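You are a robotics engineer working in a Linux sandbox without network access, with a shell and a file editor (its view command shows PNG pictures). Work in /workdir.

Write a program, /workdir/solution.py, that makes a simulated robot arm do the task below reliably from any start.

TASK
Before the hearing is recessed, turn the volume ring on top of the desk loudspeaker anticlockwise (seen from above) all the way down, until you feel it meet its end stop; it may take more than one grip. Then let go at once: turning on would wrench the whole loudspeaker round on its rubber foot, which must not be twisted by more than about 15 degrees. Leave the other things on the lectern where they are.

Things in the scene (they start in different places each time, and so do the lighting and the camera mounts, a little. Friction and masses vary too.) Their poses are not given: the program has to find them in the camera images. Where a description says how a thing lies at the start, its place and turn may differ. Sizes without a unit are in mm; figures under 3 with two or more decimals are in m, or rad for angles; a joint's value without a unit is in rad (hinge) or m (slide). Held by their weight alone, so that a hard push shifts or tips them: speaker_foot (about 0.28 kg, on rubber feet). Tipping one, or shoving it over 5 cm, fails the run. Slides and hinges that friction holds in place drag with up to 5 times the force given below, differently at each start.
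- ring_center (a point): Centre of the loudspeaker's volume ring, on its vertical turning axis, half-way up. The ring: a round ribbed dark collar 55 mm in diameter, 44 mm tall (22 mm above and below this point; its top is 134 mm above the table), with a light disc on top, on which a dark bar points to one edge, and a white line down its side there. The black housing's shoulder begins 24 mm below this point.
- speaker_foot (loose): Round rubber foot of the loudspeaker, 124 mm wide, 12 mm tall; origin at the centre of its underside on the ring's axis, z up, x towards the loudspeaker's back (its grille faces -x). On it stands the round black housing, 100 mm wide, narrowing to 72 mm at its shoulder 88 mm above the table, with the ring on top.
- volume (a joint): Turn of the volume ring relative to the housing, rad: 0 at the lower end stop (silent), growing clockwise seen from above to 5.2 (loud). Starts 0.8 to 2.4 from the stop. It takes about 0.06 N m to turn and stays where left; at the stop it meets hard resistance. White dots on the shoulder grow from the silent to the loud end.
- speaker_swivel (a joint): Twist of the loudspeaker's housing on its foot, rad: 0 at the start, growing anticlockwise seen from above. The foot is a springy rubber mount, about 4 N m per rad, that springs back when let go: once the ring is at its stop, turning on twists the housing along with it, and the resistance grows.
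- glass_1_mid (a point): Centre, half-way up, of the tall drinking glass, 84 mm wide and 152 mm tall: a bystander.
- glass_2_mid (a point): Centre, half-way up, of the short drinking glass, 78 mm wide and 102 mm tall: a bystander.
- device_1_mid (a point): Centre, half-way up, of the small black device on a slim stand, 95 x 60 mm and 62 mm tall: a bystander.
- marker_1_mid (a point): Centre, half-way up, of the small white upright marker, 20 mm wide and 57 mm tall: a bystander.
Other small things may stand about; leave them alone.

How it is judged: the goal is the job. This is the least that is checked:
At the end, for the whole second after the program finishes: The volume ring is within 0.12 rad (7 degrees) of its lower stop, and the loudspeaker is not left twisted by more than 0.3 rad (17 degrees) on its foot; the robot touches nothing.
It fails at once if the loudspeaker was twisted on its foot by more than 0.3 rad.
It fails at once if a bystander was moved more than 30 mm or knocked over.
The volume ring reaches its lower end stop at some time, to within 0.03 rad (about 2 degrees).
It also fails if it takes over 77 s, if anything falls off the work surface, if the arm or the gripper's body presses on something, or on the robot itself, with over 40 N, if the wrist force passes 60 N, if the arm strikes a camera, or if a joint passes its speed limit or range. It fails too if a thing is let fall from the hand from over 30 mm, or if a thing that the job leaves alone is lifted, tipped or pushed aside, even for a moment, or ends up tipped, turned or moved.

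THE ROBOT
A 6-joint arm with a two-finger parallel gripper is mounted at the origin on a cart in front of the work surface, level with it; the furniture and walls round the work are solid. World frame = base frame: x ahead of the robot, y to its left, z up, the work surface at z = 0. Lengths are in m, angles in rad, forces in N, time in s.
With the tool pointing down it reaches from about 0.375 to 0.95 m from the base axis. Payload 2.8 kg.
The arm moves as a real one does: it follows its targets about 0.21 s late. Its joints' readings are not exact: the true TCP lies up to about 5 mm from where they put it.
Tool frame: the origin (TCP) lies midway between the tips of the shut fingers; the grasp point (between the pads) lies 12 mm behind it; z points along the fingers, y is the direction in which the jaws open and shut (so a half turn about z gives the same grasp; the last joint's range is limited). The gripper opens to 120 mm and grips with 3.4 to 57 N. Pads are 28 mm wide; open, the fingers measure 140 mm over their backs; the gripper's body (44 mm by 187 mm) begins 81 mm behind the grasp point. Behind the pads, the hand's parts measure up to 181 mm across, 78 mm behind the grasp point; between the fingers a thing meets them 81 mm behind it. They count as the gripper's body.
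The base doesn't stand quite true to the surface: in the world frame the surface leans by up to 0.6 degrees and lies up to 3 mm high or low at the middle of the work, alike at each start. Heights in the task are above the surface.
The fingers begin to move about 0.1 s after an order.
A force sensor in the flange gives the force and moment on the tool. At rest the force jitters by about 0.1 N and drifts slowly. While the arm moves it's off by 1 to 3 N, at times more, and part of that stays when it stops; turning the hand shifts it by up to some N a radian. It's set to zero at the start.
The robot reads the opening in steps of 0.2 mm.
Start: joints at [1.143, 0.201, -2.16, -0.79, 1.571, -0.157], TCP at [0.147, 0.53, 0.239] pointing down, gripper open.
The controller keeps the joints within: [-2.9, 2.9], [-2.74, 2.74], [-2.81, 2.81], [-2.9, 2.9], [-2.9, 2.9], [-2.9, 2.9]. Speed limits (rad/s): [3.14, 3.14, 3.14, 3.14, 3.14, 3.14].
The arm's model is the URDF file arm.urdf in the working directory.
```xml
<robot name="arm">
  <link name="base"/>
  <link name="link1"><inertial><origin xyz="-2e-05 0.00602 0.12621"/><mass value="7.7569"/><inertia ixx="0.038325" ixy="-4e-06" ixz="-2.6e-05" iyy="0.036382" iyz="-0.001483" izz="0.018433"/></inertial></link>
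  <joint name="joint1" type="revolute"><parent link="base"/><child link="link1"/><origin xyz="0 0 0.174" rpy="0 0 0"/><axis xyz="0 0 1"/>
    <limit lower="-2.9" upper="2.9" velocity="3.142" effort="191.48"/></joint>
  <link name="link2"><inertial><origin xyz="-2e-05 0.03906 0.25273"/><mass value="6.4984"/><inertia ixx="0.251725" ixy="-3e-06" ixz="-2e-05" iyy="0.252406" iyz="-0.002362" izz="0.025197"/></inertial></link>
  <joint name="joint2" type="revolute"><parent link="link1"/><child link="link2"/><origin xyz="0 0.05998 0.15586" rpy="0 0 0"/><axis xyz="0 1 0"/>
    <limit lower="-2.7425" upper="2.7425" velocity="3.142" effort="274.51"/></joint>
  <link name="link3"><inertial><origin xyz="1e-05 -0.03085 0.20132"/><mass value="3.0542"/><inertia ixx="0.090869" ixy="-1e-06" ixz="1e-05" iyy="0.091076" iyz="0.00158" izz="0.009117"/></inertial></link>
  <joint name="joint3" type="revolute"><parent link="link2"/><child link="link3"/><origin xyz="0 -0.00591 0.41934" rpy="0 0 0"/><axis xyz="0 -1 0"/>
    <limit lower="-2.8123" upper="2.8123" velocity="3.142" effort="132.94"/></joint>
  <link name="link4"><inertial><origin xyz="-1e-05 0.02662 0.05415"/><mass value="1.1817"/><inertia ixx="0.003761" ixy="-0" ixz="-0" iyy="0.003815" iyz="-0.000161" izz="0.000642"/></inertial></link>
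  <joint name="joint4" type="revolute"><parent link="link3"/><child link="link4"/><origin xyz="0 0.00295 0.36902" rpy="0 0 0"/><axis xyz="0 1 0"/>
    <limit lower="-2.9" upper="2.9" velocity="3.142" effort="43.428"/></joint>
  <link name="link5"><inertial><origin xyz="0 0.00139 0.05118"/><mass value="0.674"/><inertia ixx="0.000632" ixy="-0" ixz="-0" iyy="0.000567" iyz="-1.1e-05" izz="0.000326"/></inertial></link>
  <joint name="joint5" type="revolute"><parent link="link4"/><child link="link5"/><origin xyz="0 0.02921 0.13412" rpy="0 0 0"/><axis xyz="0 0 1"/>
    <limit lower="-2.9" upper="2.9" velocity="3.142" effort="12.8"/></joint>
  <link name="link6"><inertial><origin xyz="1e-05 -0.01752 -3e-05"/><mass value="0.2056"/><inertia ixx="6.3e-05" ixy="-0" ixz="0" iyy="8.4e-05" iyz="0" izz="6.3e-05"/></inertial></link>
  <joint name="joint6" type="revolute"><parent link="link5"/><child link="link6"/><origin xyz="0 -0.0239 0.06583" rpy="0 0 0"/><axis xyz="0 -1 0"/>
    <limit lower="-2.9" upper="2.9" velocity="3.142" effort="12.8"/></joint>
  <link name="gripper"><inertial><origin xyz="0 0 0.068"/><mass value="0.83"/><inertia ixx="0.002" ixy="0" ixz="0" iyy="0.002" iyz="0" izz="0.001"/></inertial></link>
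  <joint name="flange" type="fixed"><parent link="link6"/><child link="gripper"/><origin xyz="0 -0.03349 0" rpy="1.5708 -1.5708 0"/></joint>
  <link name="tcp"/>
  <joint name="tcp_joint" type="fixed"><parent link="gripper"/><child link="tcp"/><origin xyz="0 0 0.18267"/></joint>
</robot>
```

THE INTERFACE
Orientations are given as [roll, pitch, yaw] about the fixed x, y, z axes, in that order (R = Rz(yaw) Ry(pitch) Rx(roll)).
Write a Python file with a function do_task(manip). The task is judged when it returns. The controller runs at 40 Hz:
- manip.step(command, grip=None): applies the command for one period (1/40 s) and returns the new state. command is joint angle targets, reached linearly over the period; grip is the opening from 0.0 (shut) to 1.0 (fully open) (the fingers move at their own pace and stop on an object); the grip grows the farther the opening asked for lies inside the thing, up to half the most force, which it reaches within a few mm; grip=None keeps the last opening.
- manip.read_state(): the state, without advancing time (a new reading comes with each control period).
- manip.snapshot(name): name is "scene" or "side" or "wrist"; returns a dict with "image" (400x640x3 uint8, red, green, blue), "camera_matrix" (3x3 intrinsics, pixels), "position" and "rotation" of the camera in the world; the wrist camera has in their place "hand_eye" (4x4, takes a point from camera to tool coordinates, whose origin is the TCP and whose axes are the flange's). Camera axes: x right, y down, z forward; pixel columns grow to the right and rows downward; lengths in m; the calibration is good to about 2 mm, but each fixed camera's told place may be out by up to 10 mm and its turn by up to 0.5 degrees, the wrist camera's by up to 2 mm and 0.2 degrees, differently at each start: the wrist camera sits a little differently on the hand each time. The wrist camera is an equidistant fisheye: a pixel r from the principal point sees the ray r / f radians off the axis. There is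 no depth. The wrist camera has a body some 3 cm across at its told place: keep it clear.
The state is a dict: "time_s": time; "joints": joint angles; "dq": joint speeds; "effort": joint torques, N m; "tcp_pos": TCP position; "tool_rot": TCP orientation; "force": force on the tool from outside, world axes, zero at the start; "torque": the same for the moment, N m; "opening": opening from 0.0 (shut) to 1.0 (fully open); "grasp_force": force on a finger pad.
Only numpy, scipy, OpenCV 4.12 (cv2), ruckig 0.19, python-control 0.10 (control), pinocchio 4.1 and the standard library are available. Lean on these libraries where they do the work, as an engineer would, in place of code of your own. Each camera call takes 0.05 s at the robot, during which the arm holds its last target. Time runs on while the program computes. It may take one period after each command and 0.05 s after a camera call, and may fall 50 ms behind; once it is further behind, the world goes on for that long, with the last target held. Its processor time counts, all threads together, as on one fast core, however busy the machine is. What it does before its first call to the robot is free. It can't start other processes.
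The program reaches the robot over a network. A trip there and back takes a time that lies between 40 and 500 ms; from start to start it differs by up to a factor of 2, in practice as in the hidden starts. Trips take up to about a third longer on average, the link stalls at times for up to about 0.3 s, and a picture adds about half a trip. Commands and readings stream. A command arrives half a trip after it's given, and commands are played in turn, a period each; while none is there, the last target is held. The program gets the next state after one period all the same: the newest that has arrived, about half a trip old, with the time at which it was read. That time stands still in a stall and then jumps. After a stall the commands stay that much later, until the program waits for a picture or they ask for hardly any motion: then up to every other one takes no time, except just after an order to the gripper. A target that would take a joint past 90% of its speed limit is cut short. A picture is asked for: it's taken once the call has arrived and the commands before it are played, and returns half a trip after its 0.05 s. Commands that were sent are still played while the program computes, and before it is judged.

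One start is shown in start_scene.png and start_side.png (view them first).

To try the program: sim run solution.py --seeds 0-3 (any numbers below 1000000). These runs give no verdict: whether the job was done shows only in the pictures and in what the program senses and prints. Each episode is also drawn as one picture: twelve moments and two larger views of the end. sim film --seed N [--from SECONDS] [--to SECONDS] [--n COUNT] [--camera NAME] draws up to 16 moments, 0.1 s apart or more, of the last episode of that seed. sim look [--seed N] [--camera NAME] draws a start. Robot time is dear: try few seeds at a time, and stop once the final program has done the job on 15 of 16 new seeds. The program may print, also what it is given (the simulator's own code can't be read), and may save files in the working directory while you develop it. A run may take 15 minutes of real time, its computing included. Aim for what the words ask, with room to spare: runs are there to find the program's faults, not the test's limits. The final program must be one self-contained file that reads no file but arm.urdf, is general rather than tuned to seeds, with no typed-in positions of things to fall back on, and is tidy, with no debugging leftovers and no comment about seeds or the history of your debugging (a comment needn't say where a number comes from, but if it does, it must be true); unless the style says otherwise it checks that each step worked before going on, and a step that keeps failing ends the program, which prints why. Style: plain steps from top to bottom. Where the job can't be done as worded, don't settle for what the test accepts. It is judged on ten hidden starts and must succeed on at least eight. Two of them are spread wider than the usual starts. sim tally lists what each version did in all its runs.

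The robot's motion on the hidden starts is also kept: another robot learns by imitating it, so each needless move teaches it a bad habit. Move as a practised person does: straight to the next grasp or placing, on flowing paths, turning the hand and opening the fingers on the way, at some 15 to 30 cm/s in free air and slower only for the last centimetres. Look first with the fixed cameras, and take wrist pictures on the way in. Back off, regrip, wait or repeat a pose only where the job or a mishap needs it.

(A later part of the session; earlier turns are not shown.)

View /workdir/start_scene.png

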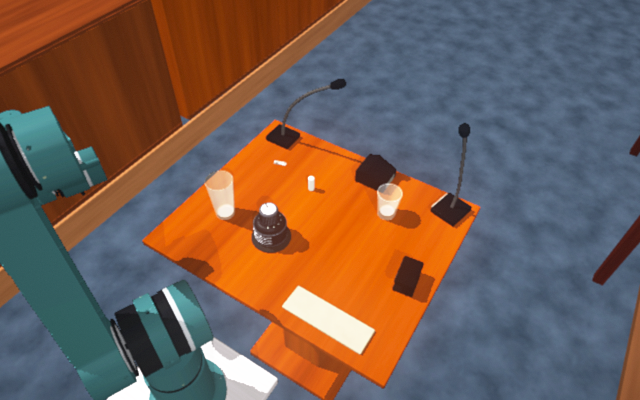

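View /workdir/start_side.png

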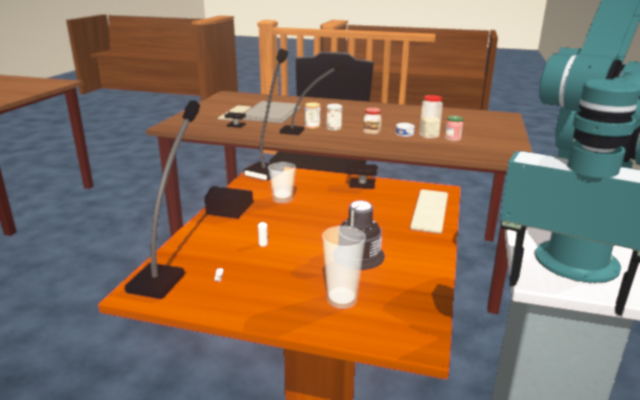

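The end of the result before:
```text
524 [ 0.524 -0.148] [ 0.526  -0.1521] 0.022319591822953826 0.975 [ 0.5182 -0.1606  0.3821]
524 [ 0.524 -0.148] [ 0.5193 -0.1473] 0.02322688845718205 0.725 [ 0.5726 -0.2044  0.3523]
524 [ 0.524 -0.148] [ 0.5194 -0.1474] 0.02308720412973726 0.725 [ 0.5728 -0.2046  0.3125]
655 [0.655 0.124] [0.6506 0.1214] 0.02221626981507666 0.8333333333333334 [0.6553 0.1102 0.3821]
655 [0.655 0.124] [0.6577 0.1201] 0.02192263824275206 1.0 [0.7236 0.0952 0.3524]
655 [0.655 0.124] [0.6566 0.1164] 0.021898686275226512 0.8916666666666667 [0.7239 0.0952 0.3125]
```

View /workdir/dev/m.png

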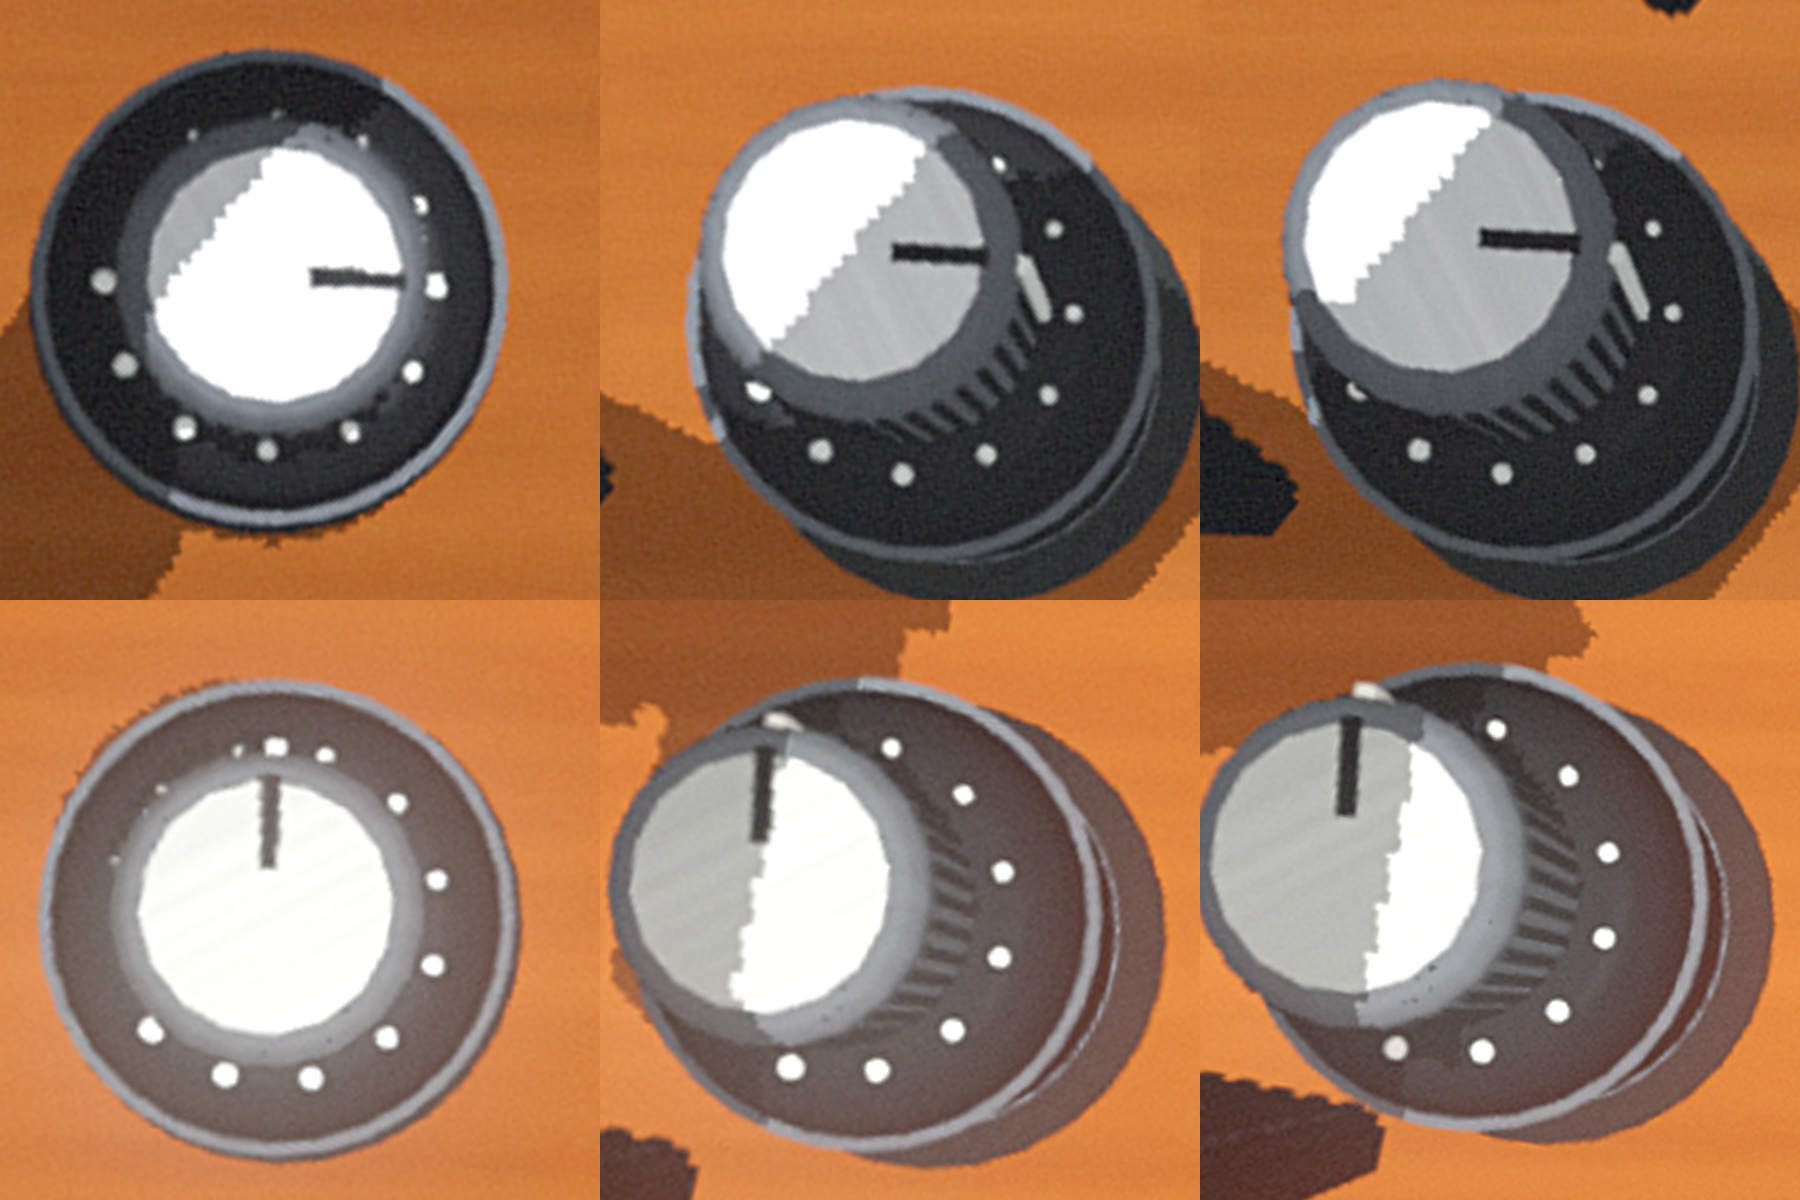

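```bash
cd /workdir; cat > dev/vis.py <<'E'
DISC_RADIUS=0.0215
SHOULDER=0.088
DOT_RADIUS=0.0333
DOT_ANGLES=-np.linspace(0,5.2,11)
CELL=0.0005
def wrap(a): return (a+np.pi)%(2*np.pi)-np.pi
def heading(a): return np.stack([np.cos(a),np.sin(a)],-1)
class View:
    def __init__(self, shot, joints):
        self.grey=shot["image"].min(axis=2).astype(np.float32)
        self.K=shot["camera_matrix"]; self.pose=tool_pose(joints)@shot["hand_eye"]
    def sample(self, xy, z):
        pts=np.concatenate([xy,np.full(xy.shape[:-1]+(1,),z)],-1)
        c=(pts-self.pose[:3,3])@self.pose[:3,:3]; r=np.hypot(c[...,0],c[...,1])+1e-9
        px=c[...,:2]*(np.arctan2(r,c[...,2])/r)[...,None]*self.K.diagonal()[:2]+self.K[:2,2]
        return cv2.remap(self.grey,px.astype(np.float32),None,cv2.INTER_LINEAR)
    def plan(self, centre, z, half):
        g=np.arange(-half,half+CELL/2,CELL); xy=centre+np.stack(np.meshgrid(g,g),-1)
        return xy,self.sample(xy,z)
def find_disc(view, guess):
    xy,plan=view.plan(guess,RING_TOP,0.065)
    plan=cv2.GaussianBlur(plan,(0,0),1.0)
    rays=heading(np.linspace(0,2*np.pi,48,endpoint=False))
    m=50; n=len(plan)
    def sh(o):
        dx,dy=np.rint(o/CELL).astype(int); return plan[m+dy:n-m+dy,m+dx:n-m+dx]
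    votes=np.mean([np.clip((sh(r*(DISC_RADIUS-0.0015))-sh(r*(DISC_RADIUS+0.0015)))/40,-1,1) for r in rays],axis=0)
    c=xy[m:-m,m:-m].reshape(-1,2)[votes.argmax()]
    radii=DISC_RADIUS+np.arange(-0.003,0.003,0.0001)
    P=view.sample(c+rays[:,None]*radii[:,None],RING_TOP)
    edge=radii[6:-6][(P[:,:-12]-P[:,12:]).argmax(1)]
    pts=c+rays*edge[:,None]
    f=least_squares(lambda p:np.linalg.norm(pts-p[:2],axis=1)-p[2],[*c,DISC_RADIUS],loss="cauchy",f_scale=0.0003)
    return f.x[:2],f.x[2],votes.max()
def find_pointer(view,c):
    an=np.radians(np.arange(0,360,0.5)); radii=np.linspace(0.010,0.019,10)
    P=view.sample(c+heading(an)[:,None]*radii[:,None],RING_TOP).mean(1)
    flank=np.minimum(np.roll(P,28),np.roll(P,-28))
    dark=gaussian_filter1d(np.clip(1-P/flank,0,1),6,mode="wrap")
    return an[dark.argmax()],dark.max()
def find_scale(view,c):
    xy,plan=view.plan(c,SHOULDER,0.045)
    spots=cv2.morphologyEx(plan,cv2.MORPH_TOPHAT,cv2.getStructuringElement(cv2.MORPH_ELLIPSE,(15,15)))
    spots=cv2.GaussianBlur(spots,(0,0),2.5)-cv2.GaussianBlur(spots,(0,0),5)
    def fit(p):
        a=p[...,:1]+np.append(DOT_ANGLES,np.pi-2.6)
        at=(c+p[...,None,1:3]+p[...,None,3:]*heading(a)-xy[0,0])/CELL
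        v=map_coordinates(spots,[at[...,1],at[...,0]],order=1)
        return v
    W=np.append(np.linspace(0.3,1,11),-2)
    an=np.radians(np.arange(0,360,1.0)); o=np.arange(-2,2.1,1)*0.001
    grid=np.stack(np.meshgrid(an,o,o,[DOT_RADIUS]),-1).reshape(-1,4)
    s=fit(grid)@W; p=grid[s.argmax()]; second=s[np.abs(wrap(grid[:,0]-p[0]))>0.25].max()
    sc=np.array([1,.03,.03,.03])
    r=minimize(lambda d:-fit(p+d*sc)@W,np.zeros(4),method="Nelder-Mead",options=dict(initial_simplex=np.vstack([np.zeros(4),0.02*np.eye(4)])))
    return p,p+r.x*sc,s.max(),second,fit(p)
from scipy.optimize import least_squares,minimize
from scipy.ndimage import gaussian_filter1d,map_coordinates
E
cat dev/base.py dev/vis.py > dev/t3.py; cat >> dev/t3.py <<'E'
import pickle,time
np.set_printoptions(precision=4, suppress=True,linewidth=200)
for k in (524,655):
    sh,out=pickle.load(open(f'dev/p2_{k}.pkl','rb')); xy=find_speaker(sh)[0]
    for w,s in out:
        t=time.time(); v=View(w,s['joints']); c,R,q=find_disc(v,xy); p=find_pointer(v,c); t1=time.time(); sc=find_scale(v,c)
        print(c,round(R,5),q,np.array(p),*sc[:4],sc[4].round(),wrap(sc[1][0]-p[0]).round(3),round(t1-t,3),round(time.time()-t1,3))
E
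python3 dev/t3.py
```

```text
[ 0.5204 -0.1492] 0.02132 1.0 [6.2396 0.5876] [2.042  0.     0.     0.0333] [ 2.0501 -0.0002  0.0004  0.0337] 377.036908917427 308.6498148727417 [12.  4. 15. 38. 56. 73. 64. 57. 72. 60. 57. -1.] 2.094 0.016 0.041
[ 0.5207 -0.149 ] 0.02144 0.9871785 [6.2308 0.7106] [2.5656 0.     0.     0.0333] [ 2.5708 -0.0002  0.0001  0.0337] 341.9194465942494 309.26655563011764 [-0. -0. 10. 30. 50. 51. 56. 61. 64. 65. 56.  0.] 2.623 0.014 0.017
[ 0.5206 -0.149 ] 0.02134 0.98236305 [6.2396 0.7245] [3.0892 0.     0.     0.0333] [3.0789 0.0004 0.0003 0.0332] 269.39889902938154 267.88658826962114 [ 8. -0. -1. -0.  8. 48. 50. 57. 60. 61. 64. 11.] 3.123 0.014 0.015
[0.6456 0.1183] 0.02122 0.97637576 [1.5184 0.5068] [2.81   0.     0.     0.0333] [ 2.8175 -0.0004  0.0001  0.0336] 371.1778063237667 324.97311781644817 [ 6.  8.  9. 42. 57. 62. 64. 64. 66. 65. 54. -0.] 1.299 0.016 0.015
[0.6459 0.1186] 0.02131 0.97747487 [1.5446 0.5705] [3.3336 0.     0.     0.0333] [ 3.3345 -0.0003  0.0001  0.0335] 391.3928859120607 354.9355923855304 [-0.  1. -1. -4. 67. 67. 72. 72. 73. 73. 72. -1.] 1.79 0.014 0.014
[0.6459 0.1187] 0.02131 0.96643466 [1.5359 0.6494] [3.3336 0.     0.     0.0333] [ 3.3361 -0.0003  0.0001  0.0335] 396.90956142412495 360.83464216217396 [ 0. -1.  0. -3. 71. 70. 73. 75. 77. 78. 62.  0.] 1.8 0.015 0.016
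```

```bash
cd /workdir; cat > solution.py <<'E'
"""Turn the desk loudspeaker's volume ring anticlockwise to its end stop and let go."""
import cv2
import numpy as np
import pinocchio as pin
from scipy.interpolate import BPoly
from scipy.ndimage import gaussian_filter1d, map_coordinates
from scipy.optimize import least_squares

# The loudspeaker (m, rad). Angles grow anticlockwise seen from above.
RING_TOP = 0.134
RING_WIDTH = 0.055
DISC_RADIUS = 0.0213
SHOULDER = 0.088
DOT_RADIUS = 0.0336
DOT_ANGLES = -np.linspace(0.0, 5.2, 11)     # from the silent dot to the loud one
GAP_ANGLE = np.pi - 5.2 / 2                 # middle of the blank between the two ends

# The robot and its motion.
PERIOD = 1 / 40
FULL_OPENING = 0.120
OPEN, SHUT = 0.080 / FULL_OPENING, 0.045 / FULL_OPENING
CAMERA_OFFSET = np.array([0.073, 0.014, 0.0])   # wrist camera beside the tool axis
LOOK_HEIGHT, GRIP_HEIGHT, CLEAR_HEIGHT = 0.235, 0.103, 0.19
WRIST_START = 0.4       # last joint at the grip: leaves room for the whole turn
FAST_TURN, SLOW_TURN, TURN_ACCELERATION = 0.8, 0.2, 2.0
SLOW_ZONE = 0.12
OVERRUN = 0.15

CELL = 0.0005           # size of a pixel in the rectified wrist pictures

MODEL = pin.buildModelFromUrdf("arm.urdf")
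DATA = MODEL.createData()
TCP = MODEL.getFrameId("tcp")


class StepFailed(Exception):
    """A step did not work; the message says why."""


def wrap(angle):
    return (angle + np.pi) % (2 * np.pi) - np.pi


def heading(angle):
    return np.stack([np.cos(angle), np.sin(angle)], axis=-1)


def full_turn(count):
    return np.linspace(0.0, 2 * np.pi, count, endpoint=False)


def pointing_down(yaw):
    return pin.rpy.rpyToMatrix(np.pi, 0.0, yaw)


def tool_pose(joints):
    pin.framesForwardKinematics(MODEL, DATA, joints)
    return DATA.oMf[TCP].copy()


def solve_joints(position, yaw, joints):
    """The joints near the given ones that put the TCP at a position, pointing down."""
    goal = pin.SE3(pointing_down(yaw), np.asarray(position, float))
    for _ in range(60):
        error = pin.log6(tool_pose(joints).actInv(goal)).vector
        if np.linalg.norm(error) < 1e-6 and np.all(np.abs(joints) < MODEL.upperPositionLimit - 0.02):
            return joints
        change = np.linalg.solve(pin.computeFrameJacobian(MODEL, DATA, joints, TCP), error)
        joints = joints + change * 0.3 / max(0.3, np.abs(change).max())
    raise StepFailed(f"the arm cannot reach {np.round(position, 3)} at yaw {yaw:.2f}")


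class Arm:
    """Streams poses of the downward-pointing hand and keeps the last target and reading."""

    def __init__(self, manip):
        self.manip = manip
        self.state = manip.read_state()
        self.joints = np.array(self.state["joints"])
        self.position = np.array(self.state["tcp_pos"])
        self.yaw = self.state["tool_rot"][2]

    def step(self, position, yaw, grip=None):
        self.joints = solve_joints(position, yaw, self.joints)
        self.position, self.yaw = np.array(position), yaw
        self.state = self.manip.step(self.joints, grip)

    def hold(self, seconds, grip=None, until=lambda state: False):
        for _ in range(round(seconds / PERIOD)):
            self.step(self.position, self.yaw, grip)
            if until(self.state):
                return True
        return False

    def move(self, points, yaw, speed, grip=None):
        curve = BPoly(np.vstack([self.position, *points])[:, None], [0, 1])
        length = np.linalg.norm(np.diff(curve(np.linspace(0, 1, 30)), axis=0), axis=1).sum()
        first_yaw = self.yaw
        seconds = max(length / speed, abs(yaw - first_yaw) / 1.2) + 0.3
        for t in np.linspace(0, 1, round(seconds / PERIOD) + 1)[1:]:
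            share = (1 - np.cos(np.pi * t)) / 2
            self.step(curve(share), first_yaw + share * (yaw - first_yaw), grip)


def find_speaker(shot):
    """Where a light disc on a dark round body fits the scene picture best, and how well (0..1)."""
    projection = shot["camera_matrix"] @ pin.rpy.rpyToMatrix(*shot["rotation"]).T
    red, green, blue = cv2.split(cv2.GaussianBlur(shot["image"], (0, 0), 1.0))
    whiteness, brightness = cv2.min(cv2.min(red, green), blue), cv2.max(cv2.max(red, green), blue)

    def circle(radius, height, count):
        return np.column_stack([radius * heading(full_turn(count)), np.full(count, height)])

    disc = np.vstack([circle(0.008, RING_TOP, 4), circle(0.017, RING_TOP, 8)])
    body = np.vstack([circle(0.025, 0.06, 6), circle(0.042, 0.04, 10), circle(0.052, 0.01, 12)])

    def mean_over(channel, places, points):
        rays = np.float32((places - shot["position"]) @ projection.T)[:, None] + np.float32(points @ projection.T)
        values = cv2.remap(channel, rays[..., 0] / rays[..., 2], rays[..., 1] / rays[..., 2],
                           cv2.INTER_LINEAR, borderValue=128)
        return values.mean(axis=1) / 255

    def best(xs, ys):
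        places = np.stack(np.meshgrid(xs, ys, [0.0]), axis=-1).reshape(-1, 3)
        scores = mean_over(whiteness, places, disc) - mean_over(brightness, places, body)
        return places[scores.argmax(), :2], scores.max()

    (x, y), _ = best(np.arange(0.25, 0.95, 0.008), np.arange(-0.6, 0.6, 0.008))
    nearby = np.linspace(-0.01, 0.01, 21)
    return best(x + nearby, y + nearby)


class WristView:
    """A wrist picture, read in world coordinates."""

    def __init__(self, manip):
        shot = manip.snapshot("wrist")
        self.whiteness = np.float32(shot["image"].min(axis=2))
        self.intrinsics = shot["camera_matrix"]
        self.pose = tool_pose(manip.read_state()["joints"]).homogeneous @ shot["hand_eye"]

    def sample(self, places, height):
        """The whiteness seen at a 2-D array of (x, y) places on a level plane."""
        points = np.dstack([places, np.full(places.shape[:2], height)])
        rays = (points - self.pose[:3, 3]) @ self.pose[:3, :3]
        off_axis = np.arctan2(np.hypot(rays[..., 0], rays[..., 1]), rays[..., 2])
        fisheye = off_axis[..., None] * heading(np.arctan2(rays[..., 1], rays[..., 0]))
        pixels = fisheye * self.intrinsics.diagonal()[:2] + self.intrinsics[:2, 2]
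        return cv2.remap(self.whiteness, np.float32(pixels), None, cv2.INTER_LINEAR)

    def plan(self, centre, height, half_width):
        """A square of a level plane as seen from above: its places and their whiteness."""
        side = np.arange(-half_width, half_width + CELL / 2, CELL)
        places = centre + np.dstack(np.meshgrid(side, side))
        return places, self.sample(places, height)

    def find_disc(self, guess):
        """The centre of the ring's light disc, or None if there is none near the guess."""
        places, plan = self.plan(guess, RING_TOP, 0.065)
        plan = cv2.GaussianBlur(plan, (0, 0), 1.0)
        spokes = heading(full_turn(48))
        border = round(RING_WIDTH / 2 / CELL)

        def shifted(offset):
            dx, dy = np.rint(offset / CELL).astype(int)
            return plan[border + dy:dy - border, border + dx:dx - border]

        # Each spoke votes for a light-to-dark edge; clipping makes shadowed parts count in full.
        steps = [shifted(s * (DISC_RADIUS - 0.0015)) - shifted(s * (DISC_RADIUS + 0.0015)) for s in spokes]
        votes = np.clip(np.array(steps) / 30, -1, 1).mean(axis=0)
        if votes.max() < 0.65:
            return None
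        centre = places[border:-border, border:-border].reshape(-1, 2)[votes.argmax()]

        radii = DISC_RADIUS + np.linspace(-0.003, 0.003, 61)
        profiles = self.sample(centre + spokes[:, None] * radii[:, None], RING_TOP)
        edge = centre + spokes * radii[gaussian_filter1d(profiles, 4, order=1).argmin(axis=1), None]
        fit = least_squares(lambda p: np.linalg.norm(edge - p[:2], axis=1) - p[2],
                            [*centre, DISC_RADIUS], loss="cauchy", f_scale=0.0003)
        return fit.x[:2]

    def find_pointer(self, centre):
        """The direction of the dark bar on the disc, or None."""
        angles, radii = full_turn(720), np.linspace(0.010, 0.019, 10)
        level = self.sample(centre + heading(angles)[:, None] * radii[:, None], RING_TOP).mean(axis=1)
        beside = np.minimum(np.roll(level, 28), np.roll(level, -28)) + 1
        darkness = gaussian_filter1d(np.clip(1 - level / beside, 0, 1), 8, mode="wrap")
        return angles[darkness.argmax()] if darkness.max() > 0.15 else None

    def find_silent_dot(self, centre, candidates):
        """The candidate direction of the scale's silent end that fits the growing dots best."""
        places, plan = self.plan(centre, SHOULDER, 0.045)
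        spots = cv2.morphologyEx(plan, cv2.MORPH_TOPHAT, cv2.getStructuringElement(cv2.MORPH_ELLIPSE, (15, 15)))
        spots = cv2.GaussianBlur(spots, (0, 0), 2.5) - cv2.GaussianBlur(spots, (0, 0), 5.0)
        weights = np.append(np.linspace(0.3, 1.0, len(DOT_ANGLES)), -2.0)
        dots = DOT_RADIUS * heading(candidates[:, None] + np.append(DOT_ANGLES, GAP_ANGLE))
        slack = np.linspace(-0.0015, 0.0015, 7)
        centres = centre + np.dstack(np.meshgrid(slack, slack)).reshape(-1, 1, 1, 2)
        cells = (centres + dots - places[0, 0]) / CELL
        scores = map_coordinates(spots, [cells[..., 1], cells[..., 0]], order=1) @ weights
        return candidates[scores.max(axis=0).argmax()]


def at_rest(state):
    return np.abs(state["dq"]).max() < 0.02


def do_task(manip):
    arm = Arm(manip)
    guess, score = find_speaker(manip.snapshot("scene"))
    yaw = np.arctan2(guess[1], guess[0]) - WRIST_START
    look = np.append(guess, LOOK_HEIGHT) - pointing_down(yaw) @ CAMERA_OFFSET
    middle = (arm.position + look) / 2
    middle[:2] *= max(1.0, 0.5 / np.linalg.norm(middle[:2]))
    arm.move([middle, look], yaw, 0.25, OPEN)
    arm.hold(1.0, until=at_rest)
    view = WristView(manip)
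    centre = view.find_disc(guess)
    pointer = view.find_pointer(centre)
    silent = view.find_silent_dot(centre, full_turn(360))
    volume = (silent - pointer) % (2 * np.pi)
    print(guess, score, centre, pointer, silent, volume)
    arm.move([[*centre, LOOK_HEIGHT - 0.02], [*centre, CLEAR_HEIGHT - 0.02], [*centre, GRIP_HEIGHT]], yaw, 0.15)
    arm.hold(0.9, SHUT)
    speed = 0.0
    while arm.yaw - yaw < volume + OVERRUN:
        left = max(volume - SLOW_ZONE - (arm.yaw - yaw), 0.0)
        speed = min(speed + TURN_ACCELERATION * PERIOD, FAST_TURN, np.sqrt(SLOW_TURN**2 + 2 * TURN_ACCELERATION * left))
        arm.step(arm.position, arm.yaw + speed * PERIOD)
    arm.hold(0.8, OPEN)
    arm.move([[*centre, CLEAR_HEIGHT]], arm.yaw, 0.2)
    arm.hold(1.0, until=at_rest)
    view = WristView(manip)
    c2 = view.find_disc(centre)
    p2 = view.find_pointer(c2)
    s2 = view.find_silent_dot(c2, silent + np.linspace(-0.2, 0.3, 101))
    print("shift", c2 - centre, "foot", s2 - silent, "ring", wrap(p2 - pointer), "vol", wrap(s2 - p2))
E
cat > dev/harness.py <<'E'

import pickle as _pk, time as _t
_inner = do_task
class _Rec:
    def __init__(s, m): s.m=m; s.log=[]; s.shots=[]
    def read_state(s): return s.m.read_state()
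    def step(s, q, grip=None):
        st=s.m.step(q, grip); s.log.append((np.array(q),grip,st)); return st
    def snapshot(s, n):
        d=s.m.snapshot(n); s.shots.append((n,d,s.m.read_state())); return d
def do_task(manip):
    r=_Rec(manip)
    try: _inner(r)
    finally:
        name="%d"%(abs(r.shots[0][1]["position"][0])*1e6); print("log",name)
        _pk.dump((r.log,r.shots),open("/workdir/dev/log_%s.pkl"%name,"wb"))
E
cat > dev/go.sh <<'E'
cd /workdir; cat ${2:-solution.py} dev/harness.py > dev/run.py; sim run dev/run.py --seeds $1 | tee dev/last.txt | grep -v drawn; python3 dev/plot.py $(grep -o 'log [0-9]*' dev/last.txt | cut -d' ' -f2)
E
cat > dev/plot.py <<'E'
import sys,pickle,numpy as np,cv2
def panel(t,ys,title):
    im=np.full((260,480,3),255,np.uint8); ys=np.array(ys); lo,hi=ys.min(),ys.max()+1e-9
    X=lambda v:45+(v-t[0])/(t[-1]-t[0])*430; Y=lambda v:240-(v-lo)/(hi-lo)*220
    for v in np.linspace(lo,hi,6):
        cv2.line(im,(45,int(Y(v))),(480,int(Y(v))),(225,)*3); cv2.putText(im,"%.2f"%v,(0,int(Y(v))+4),0,.38,(0,0,0))
    for v in range(int(t[0])+1,int(t[-1])+1):
        cv2.line(im,(int(X(v)),20),(int(X(v)),240),(225,)*3); cv2.putText(im,str(v),(int(X(v)),255),0,.38,(0,0,0))
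    for y,c in zip(ys,[(0,0,220),(0,150,0),(220,0,0),(0,0,0)]): cv2.polylines(im,[np.c_[X(t),Y(y)].astype(np.int32)],False,c,1,cv2.LINE_AA)
    cv2.putText(im,title,(50,13),0,.45,(0,0,0)); return im
rows=[]
for n in sys.argv[1:]:
    log,shots=pickle.load(open(f'dev/log_{n}.pkl','rb'))
    log=[l for l in log if l[2]['tcp_pos'][2]<0.18]
    if not log: continue
    g=lambda k:np.array([l[2][k] for l in log]); t=g('time_s'); q=np.array([l[0] for l in log])
    F=g('force')-g('force')[0]; M=g('torque')-g('torque')[0]
    rows.append(np.hstack([panel(t,[q[0,5]-q[:,5],q[0,5]-g('joints')[:,5]],n+' turn'),panel(t,F.T,'force'),panel(t,[M[:,2]],'Mz'),panel(t,[g('grasp_force'),g('opening')*120],'grip')]))
cv2.imwrite('dev/m.png',np.vstack(rows))
E
bash dev/go.sh 0-2
```

View /workdir/dev/m.png

```text
seed 0: ran (14.14 s)
  peaks (forces smoothed over 0.04 s; joint_speed as a share of its limit): {'wrist_N': 19.11, 'joint_speed': 0.26}
  printed:
    [ 0.524 -0.148] 0.6142857142857142 [ 0.51988214 -0.14911999] 6.230825429619756 2.0420352248333655 2.0943951023931957
    shift [ 0.00411839 -0.00064148] foot 0.015000000000000124 ring 2.129301687433083 vol -0.019906585039886515
    log 186909
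seed 1: ran (12.32 s)
  peaks (forces smoothed over 0.04 s; joint_speed as a share of its limit): {'wrist_N': 16.78, 'joint_speed': 0.25}
  printed:
    [0.655 0.124] 0.7434640522875817 [0.6456616  0.11819949] 1.5271630954950384 2.8099800957108707 1.2828170002158323
    shift [ 0.00091428 -0.00083914] foot 0.015000000000000124 ring 1.3089969389957474 vol -0.011179938779914522
    log 169004
seed 2: ran (13.15 s)
  peaks (forces smoothed over 0.04 s; joint_speed as a share of its limit): {'wrist_N': 7.23, 'joint_speed': 0.25}
  printed:
    [0.428 0.051] 0.7760037348272641 [0.42695795 0.03636194] 0.6981317007977318 2.4609142453120048 1.7627825445142729
    shift [ 3.44394448e-03 -4.02445818e-05] foot 0.04999999999999982 ring 1.8325957145940457 vol -0.019813170079773457
    log 192867
3 run
```

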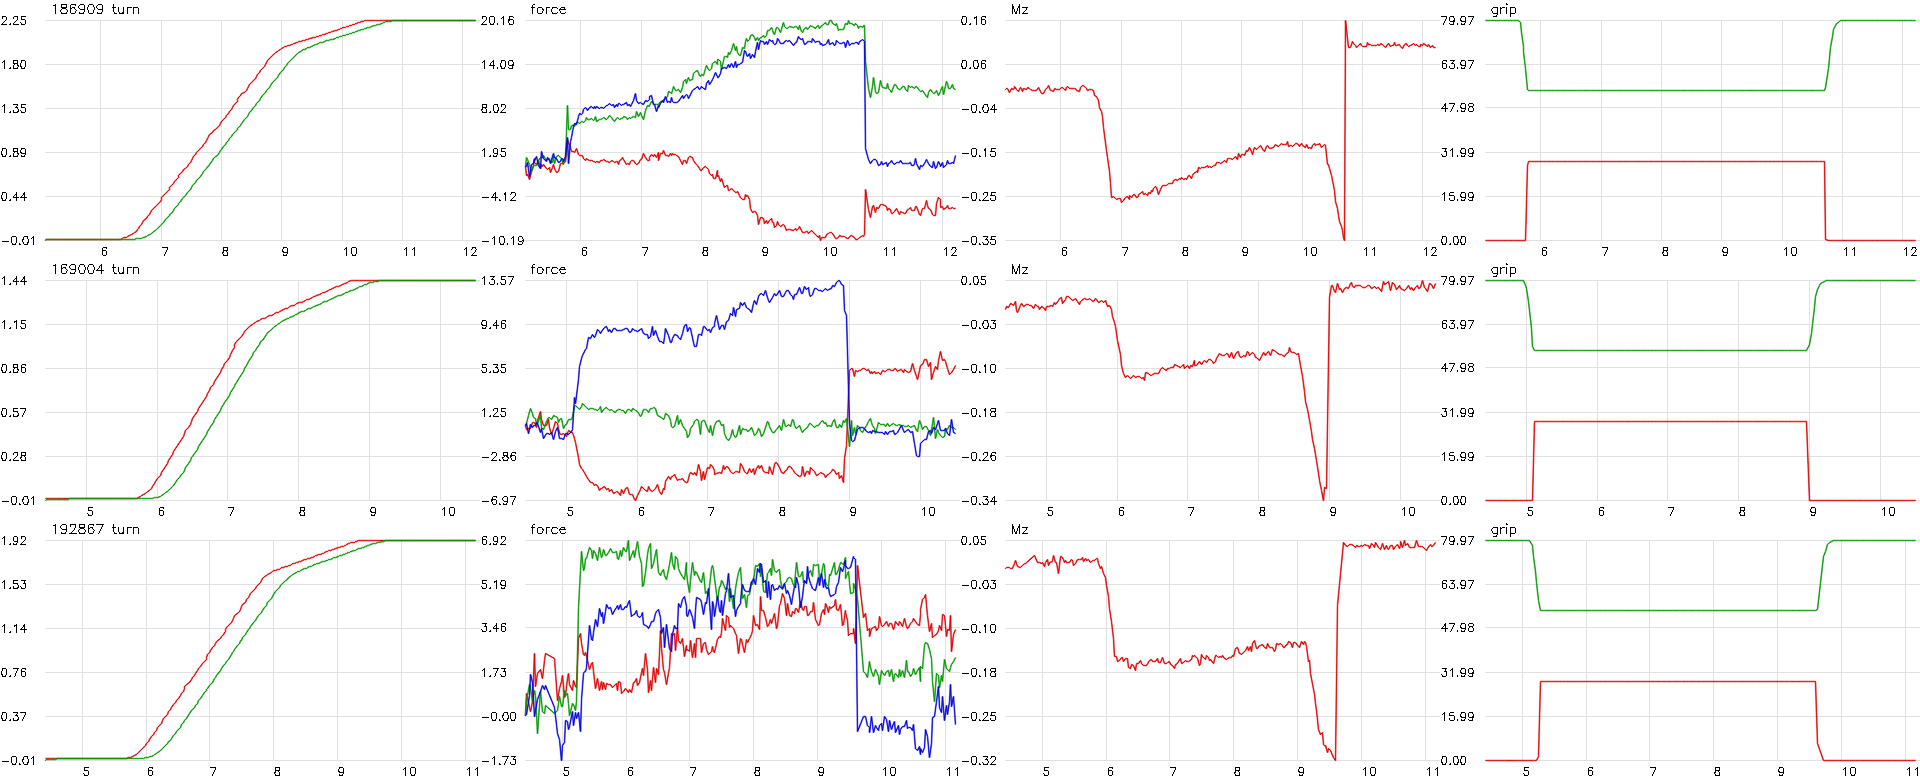

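```bash
cd /workdir; python3 - <<'E'
s=open('solution.py').read()
a=s.index('# The robot and its motion.'); b=s.index('CELL =')
s=s[:a]+'''# The hand and its moves (m, rad, s).
PERIOD = 1 / 40
FULL_OPENING = 0.120
OPEN, SHUT = 0.080 / FULL_OPENING, 0.045 / FULL_OPENING
CAMERA_OFFSET = np.array([0.073, 0.014, 0.0])   # of the wrist camera from the tool's axis
LOOK_HEIGHT, GRIP_HEIGHT, CLEAR_HEIGHT = 0.235, 0.104, 0.19
BASE_BERTH = 0.5        # the way to the loudspeaker bends round the robot's base at about this radius
WRIST_START = 0.3       # last joint at the grip, roughly: leaves room for the whole turn
TRAVEL_SPEED, NEAR_SPEED = 0.28, 0.18

# Turning the ring (rad, s, N, N m).
FAST_TURN, SLOW_TURN, TURN_ACCELERATION = 0.8, 0.2, 2.0
SLOW_ZONE = 0.08        # slow from this far before where the scale puts the stop
OVERRUN = 0.26          # never turn farther than this beyond it
PRESS = 13.0            # downward force that keeps the loose foot from spinning on the table
GIVE = np.array([0.2e-3, 0.2e-3, 0.1e-3])       # m/s that the hand yields per N, in tool axes
MOST_DRAG = 0.3         # of the freely turning ring
STOP_RISE = 0.08        # resistance above the ring's drag that means the stop
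SILENT_WITHIN = 0.07    # scale reading that counts as turned down
MOST_GRIPS = 3

'''+s[b:]
s=s.replace("import pinocchio as pin\n","import pinocchio as pin\nfrom ruckig import InputParameter, Ruckig, Trajectory\n")
a=s.index('    def hold('); b=s.index('def find_speaker')
s=s[:a]+'''    def hold_until(self, condition, failure, grip=None):
        """Hold the pose until a reading meets the condition."""
        for _ in range(round(3.0 / PERIOD)):
            self.step(self.position, self.yaw, grip)
            if condition(self.state):
                return
        raise StepFailed(failure)

    def settle(self):
        self.hold_until(lambda s: np.abs(s["joints"] - self.joints).max() < 0.005 and np.abs(s["dq"]).max() < 0.02,
                        "the arm does not come to rest at its target")

    def move(self, points, yaw, speed, grip=None):
        """Follow the Bezier curve from here over the control points, turning the hand on the way."""
        curve = BPoly(np.vstack([self.position, *points])[:, None], [0, 1])
        knots = np.linspace(0, 1, 200)
        lengths = np.append(0, np.linalg.norm(np.diff(curve(knots), axis=0), axis=1).cumsum())
        length, first_yaw = lengths[-1], self.yaw

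        limits, timing = InputParameter(1), Trajectory(1)
        span = max(length, 0.2 * abs(yaw - first_yaw))      # a radian of turn counts as 0.2 m
        limits.target_position, limits.max_velocity = [span], [speed]
        limits.max_acceleration, limits.max_jerk = [0.7], [4.0]
        Ruckig(1).calculate(limits, timing)
        for time in np.arange(PERIOD, timing.duration + PERIOD, PERIOD):
            share = timing.at_time(min(time, timing.duration))[0][0] / span
            self.step(curve(np.interp(share * length, lengths, knots)), first_yaw + share * (yaw - first_yaw), grip)


'''+s[b:]
s=s.replace('''    def __init__(self, manip):
        shot = manip.snapshot("wrist")''','''    def __init__(self, arm):
        arm.settle()
        shot = arm.manip.snapshot("wrist")''').replace('tool_pose(manip.read_state()','tool_pose(arm.manip.read_state()')
s=s.replace('''        self.yaw = self.state["tool_rot"][2]''','''        self.yaw = self.first_yaw = self.state["tool_rot"][2]''')
s=s.replace("length, first_yaw = lengths[-1], self.yaw","length, from_yaw = lengths[-1], self.yaw").replace("yaw - first_yaw","yaw - from_yaw").replace("first_yaw + share","from_yaw + share")
s=s.replace('''light disc, or None if there is none near the guess."""''','''light disc, sought near the guess."""''').replace('''            return None
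''','''            raise NotSeen("the wrist camera does not see the ring's disc")
''').replace('on the disc, or None.','on the disc.').replace('''        return angles[darkness.argmax()] if darkness.max() > 0.15 else None
''','''        if darkness.max() < 0.15:
            raise NotSeen("the wrist camera does not see the ring's pointer")
        return angles[darkness.argmax()]
''')
s=s.replace('''def wrap(''','''class NotSeen(StepFailed):
    """A picture does not show what was looked for."""


def with_second_look(look):
    try:
        return look()
    except NotSeen:
        return look()


def wrap(''')
s=s.replace(' best, and how well (0..1)."""',' best."""').replace('''    return best(x + nearby, y + nearby)
''','''    place, score = best(x + nearby, y + nearby)
    if score < 0.3:
        raise NotSeen("the scene camera does not see the loudspeaker")
    return place
''')
a=s.index('\n\ndef at_rest')
s=s[:a]+'''
    def read_ring(self, guess, candidates):
        """The ring's centre, the direction of the silent dot, and the turn left to get there."""
        centre = self.find_disc(guess)
        silent = self.find_silent_dot(centre, candidates)
        volume = (silent - self.find_pointer(centre) + GAP_ANGLE) % (2 * np.pi) - GAP_ANGLE
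        return centre, silent, volume


def look_from_above(arm, guess):
    """Bring the wrist camera over the ring, where it sees the whole scale, and read the ring."""
    yaw = np.arctan2(guess[1], guess[0]) - WRIST_START
    for _ in range(3):
        goal = np.append(guess, LOOK_HEIGHT) - pointing_down(yaw) @ CAMERA_OFFSET
        middle = (arm.position + goal)[:2] / 2
        berth = min(BASE_BERTH, np.linalg.norm(arm.position[:2]))
        middle *= max(1.0, berth / np.linalg.norm(middle))
        arm.move([[*middle, LOOK_HEIGHT], goal], yaw, TRAVEL_SPEED, OPEN)
        centre, silent, volume = with_second_look(lambda: WristView(arm).read_ring(guess, full_turn(720)))
        if np.linalg.norm(centre - guess) < 0.025:      # from farther off, the ring hides dots
            return centre, silent, volume
        guess = centre
    raise StepFailed("the wrist camera does not get over the ring")


class RingGrip:
    """Holds the ring, pressing it down and yielding sideways so as to turn about its true axis."""

    def __init__(self, arm, unloaded):
        """Shut the fingers; unloaded is a reading taken at this yaw in free air."""
        self.arm, self.unloaded = arm, unloaded
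        self.position, self.yaw = arm.position, arm.yaw
        self.yielded = np.zeros(3)
        # The sensor's sideways offset turns with the hand; its change since the start gives its size.
        self.sensor_offset = complex(*unloaded["force"][:2]) / (np.exp(1j * arm.yaw) - np.exp(1j * arm.first_yaw))
        arm.hold_until(lambda s: s["grasp_force"] > 15 or s["opening"] < SHUT + 0.02, "the fingers do not shut", SHUT)

    def holds(self):
        state = self.arm.state
        return state["grasp_force"] > 5 and abs(state["opening"] * FULL_OPENING - RING_WIDTH) < 0.005

    def force(self):
        state = self.arm.state
        drift = self.sensor_offset * (np.exp(1j * state["tool_rot"][2]) - np.exp(1j * self.yaw))
        return state["force"] - self.unloaded["force"] - [drift.real, drift.imag, 0.0]

    def step(self, turn):
        rotation = pointing_down(self.yaw + turn)
        self.yielded += GIVE * PERIOD * (rotation.T @ (self.force() - [0.0, 0.0, PRESS]))
        self.yielded = np.clip(self.yielded, -0.006, 0.006)
        self.arm.step(self.position + rotation @ self.yielded, self.yaw + turn)

    def press(self):
        """Bear down on the ring; True once the table bears most of the press."""
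        for _ in range(round(3.0 / PERIOD)):
            if self.force()[2] > 0.6 * PRESS:
                return True
            self.step(0.0)
        return False

    def turn_to_stop(self, volume):
        """Turn anticlockwise until the resistance rises; False if the turn ends without that."""
        farthest = min(volume + OVERRUN, self.arm.joints[5] - MODEL.lowerPositionLimit[5] - 0.06)
        turn = speed = 0.0
        history = []
        for _ in range(round((farthest / FAST_TURN + 4.0) / PERIOD)):
            to_slow = max(min(volume, farthest) - SLOW_ZONE - turn, 0.0)
            speed = min(speed + TURN_ACCELERATION * PERIOD, FAST_TURN,
                        np.sqrt(SLOW_TURN ** 2 + 2 * TURN_ACCELERATION * to_slow))
            turn = min(turn + speed * PERIOD, farthest)
            self.step(turn)

            turned = self.unloaded["joints"][5] - self.arm.state["joints"][5] + self.base_turn
            resistance = self.unloaded["torque"][2] - self.arm.state["torque"][2]
            history.append((turned, resistance))
            # The drag is that of the stretch just passed, leaving out the foot's winding up at first.
            passed = [r for angle, r in history if max(turned - 0.3, 0.2) < angle < turned - 0.06]
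            drag = np.median(passed) if len(passed) >= 3 else MOST_DRAG
            if resistance > drag + STOP_RISE:
                return True
            if turned > farthest - 0.01 or not self.holds() or np.linalg.norm(self.force()) > 40:
                break
        return False


def turn_volume_down(manip):
    arm = Arm(manip)
    centre = with_second_look(lambda: find_speaker(manip.snapshot("scene")))

    for _ in range(MOST_GRIPS):
        # On the way in, see exactly where the ring is and how far it has to go.
        centre, silent, volume = look_from_above(arm, centre)
        unloaded = manip.read_state()

        # Curve in over the ring, come down round it and grip it.
        arm.move([[*centre, LOOK_HEIGHT - 0.02], [*centre, CLEAR_HEIGHT], [*centre, GRIP_HEIGHT]], arm.yaw, NEAR_SPEED)
        grip = RingGrip(arm, unloaded)

        # Press the loudspeaker onto the table and turn the ring to its stop.
        trouble = None
        if not grip.holds():
            trouble = "the fingers missed the ring"
        elif not grip.press():
            trouble = "the fingers slid on the ring"
        elif not grip.turn_to_stop(volume):
            trouble = "the end stop was not felt"

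        # Let go at once and lift clear.
        arm.hold_until(lambda s: s["opening"] * FULL_OPENING > RING_WIDTH + 0.01, "the fingers do not open", OPEN)
        arm.move([[*centre, CLEAR_HEIGHT]], arm.yaw, NEAR_SPEED)

        # Check that the pointer stands at the silent dot.
        if trouble is None:
            near_silent = silent + np.linspace(-0.2, 0.3, 101)
            centre, _, left = with_second_look(lambda: WristView(arm).read_ring(centre, near_silent))
            if abs(left) < SILENT_WITHIN:
                print(f"Felt the end stop: the scale read {volume:.2f} rad and now reads {left:.2f} rad.")
                return
            trouble = f"the scale still reads {left:.2f} rad"
        print(f"Not done with this grip: {trouble}.")
    raise StepFailed(f"after {MOST_GRIPS} grips, {trouble}")


def do_task(manip):
    try:
        turn_volume_down(manip)
    except StepFailed as failure:
        print(f"Giving up: {failure}.")
'''
s=s.replace('''turned = self.unloaded["joints"][5] - self.arm.state["joints"][5] + self.base_turn''','''turned = turn + wrap(self.arm.state["tool_rot"][2] - self.arm.yaw)''')
open('solution.py','w').write(s)
E
cat > dev/ana.py <<'E'
import sys,pickle; sys.path.insert(0,'/workdir')
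from solution import *
np.set_printoptions(precision=1,suppress=True)
def view(sh):
    class M:
        snapshot=lambda s,n:sh[1]; read_state=lambda s:sh[2]
    class A:
        manip=M(); settle=lambda s:None
    return WristView(A())
if __name__=="__main__":
  tiles=[]
  for n in sys.argv[1:]:
    log,shots=pickle.load(open(f'dev/log_{n}.pkl','rb'))
    g=find_speaker(shots[0][1]); v0,v1=view(shots[1]),view(shots[-1])
    c,s,v=v0.read_ring(g,full_turn(720)); c2,s2,v2=v1.read_ring(c,s+np.linspace(-.2,.3,101))
    held=[l[2] for l in log if l[2]['grasp_force']>5]; end=log[-1][2]
    pk=end['torque'][2]-min(h['torque'][2] for h in held[-20:]); drag=end['torque'][2]-np.median([h['torque'][2] for h in held[-45:-25]])
    fz=np.array([h['force'][2] for h in held])-end['force'][2]
    print(n,'xy',c*1e3,'sceneerr %.0f'%(np.linalg.norm(c-g)*1e3),'silent %.2f vol %.2f -> %.3f foot %.3f'%(s,v,v2,s2-s),'shift',(c2-c)*1e3,'drag %.2f peak %.2f twist %.1f deg Fz max %.0f end %.0f'%(drag,pk,np.degrees(pk/4),fz.max(),fz[-5]),len(shots))
    tiles.append(np.vstack([shots[1][1]['image'][20:200,230:410],shots[-1][1]['image'][105:285,230:410]])[...,::-1])
  while len(tiles)%8: tiles.append(tiles[0]*0)
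  cv2.imwrite('dev/m2.png',cv2.resize(np.vstack([np.hstack(tiles[i:i+8]) for i in range(0,len(tiles),8)]),None,fx=1.35,fy=1.35,interpolation=cv2.INTER_CUBIC))
E
echo 'python3 dev/ana.py $(grep -o "log [0-9]*" dev/last.txt | cut -d" " -f2)' >> dev/go.sh
python3 - <<'E'
import sys; sys.path.insert(0,'/workdir')
import os; os.chdir('/workdir')
from solution import *
q=np.array([0,0.2,-2.16,-.79,1.57,0.3])
for r in (.36,.33,.3,.28,.26):
    try: print(r,solve_joints([r,0,.235],-.3,q).round(2))
    except Exception as e: print(e)
E
bash dev/go.sh 0,2,12,14 || true
```

View /workdir/dev/m.png

```text
0.36 [-0.24 -0.28 -2.62 -0.78  1.57  0.06]
0.33 [-0.26 -0.39 -2.68 -0.72  1.57  0.04]
0.3 [-0.29 -0.53 -2.73 -0.63  1.57  0.01]
0.28 [-0.31 -0.63 -2.75 -0.55  1.57 -0.01]
0.26 [-0.34 -0.75 -2.77 -0.45  1.57 -0.04]
seed 0: ran (13.87 s, 0.06 s of it while the program computed)
  peaks (forces smoothed over 0.04 s; joint_speed as a share of its limit): {'wrist_N': 21.13, 'joint_speed': 0.26}
  printed:
    Felt the end stop: the scale read 2.09 rad and now reads -0.02 rad.
    log 186909
seed 2: ran (12.92 s, 0.05 s of it while the program computed)
  peaks (forces smoothed over 0.04 s; joint_speed as a share of its limit): {'wrist_N': 13.98, 'joint_speed': 0.26}
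  printed:
    Felt the end stop: the scale read 1.77 rad and now reads -0.02 rad.
    log 192867
seed 12: ran (11.07 s, 0.07 s of it while the program computed)
  peaks (forces smoothed over 0.04 s; joint_speed as a share of its limit): {'wrist_N': 19.1, 'joint_speed': 0.29}
  printed:
    Felt the end stop: the scale read 1.35 rad and now reads -0.00 rad.
    log 171385
seed 14: ran (13.12 s, 0.05 s of it while the program computed)
  peaks (forces smoothed over 0.04 s; joint_speed as a share of its limit): {'wrist_N': 17.72, 'joint_speed': 0.25}
  printed:
    Felt the end stop: the scale read 1.82 rad and now reads 0.03 rad.
    log 182447
4 run
186909 xy [ 520.6 -149.6] sceneerr 4 silent 2.05 vol 2.09 -> -0.016 foot 0.010 shift [3.  0.4] drag 0.23 peak 0.52 twist 7.4 deg Fz max 21 end 21 3
192867 xy [427.   36.2] sceneerr 15 silent 2.47 vol 1.77 -> -0.016 foot 0.010 shift [3.3 0.8] drag 0.15 peak 0.42 twist 6.0 deg Fz max 14 end 13 3
171385 xy [433.  181.9] sceneerr 4 silent 2.53 vol 1.35 -> -0.002 foot 0.015 shift [0.5 1.5] drag 0.06 peak 0.33 twist 4.8 deg Fz max 17 end 17 3
182447 xy [676.   20.3] sceneerr 21 silent 3.53 vol 1.82 -> 0.034 foot 0.025 shift [2.2 0.3] drag 0.17 peak 0.47 twist 6.7 deg Fz max 17 end 16 3
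```

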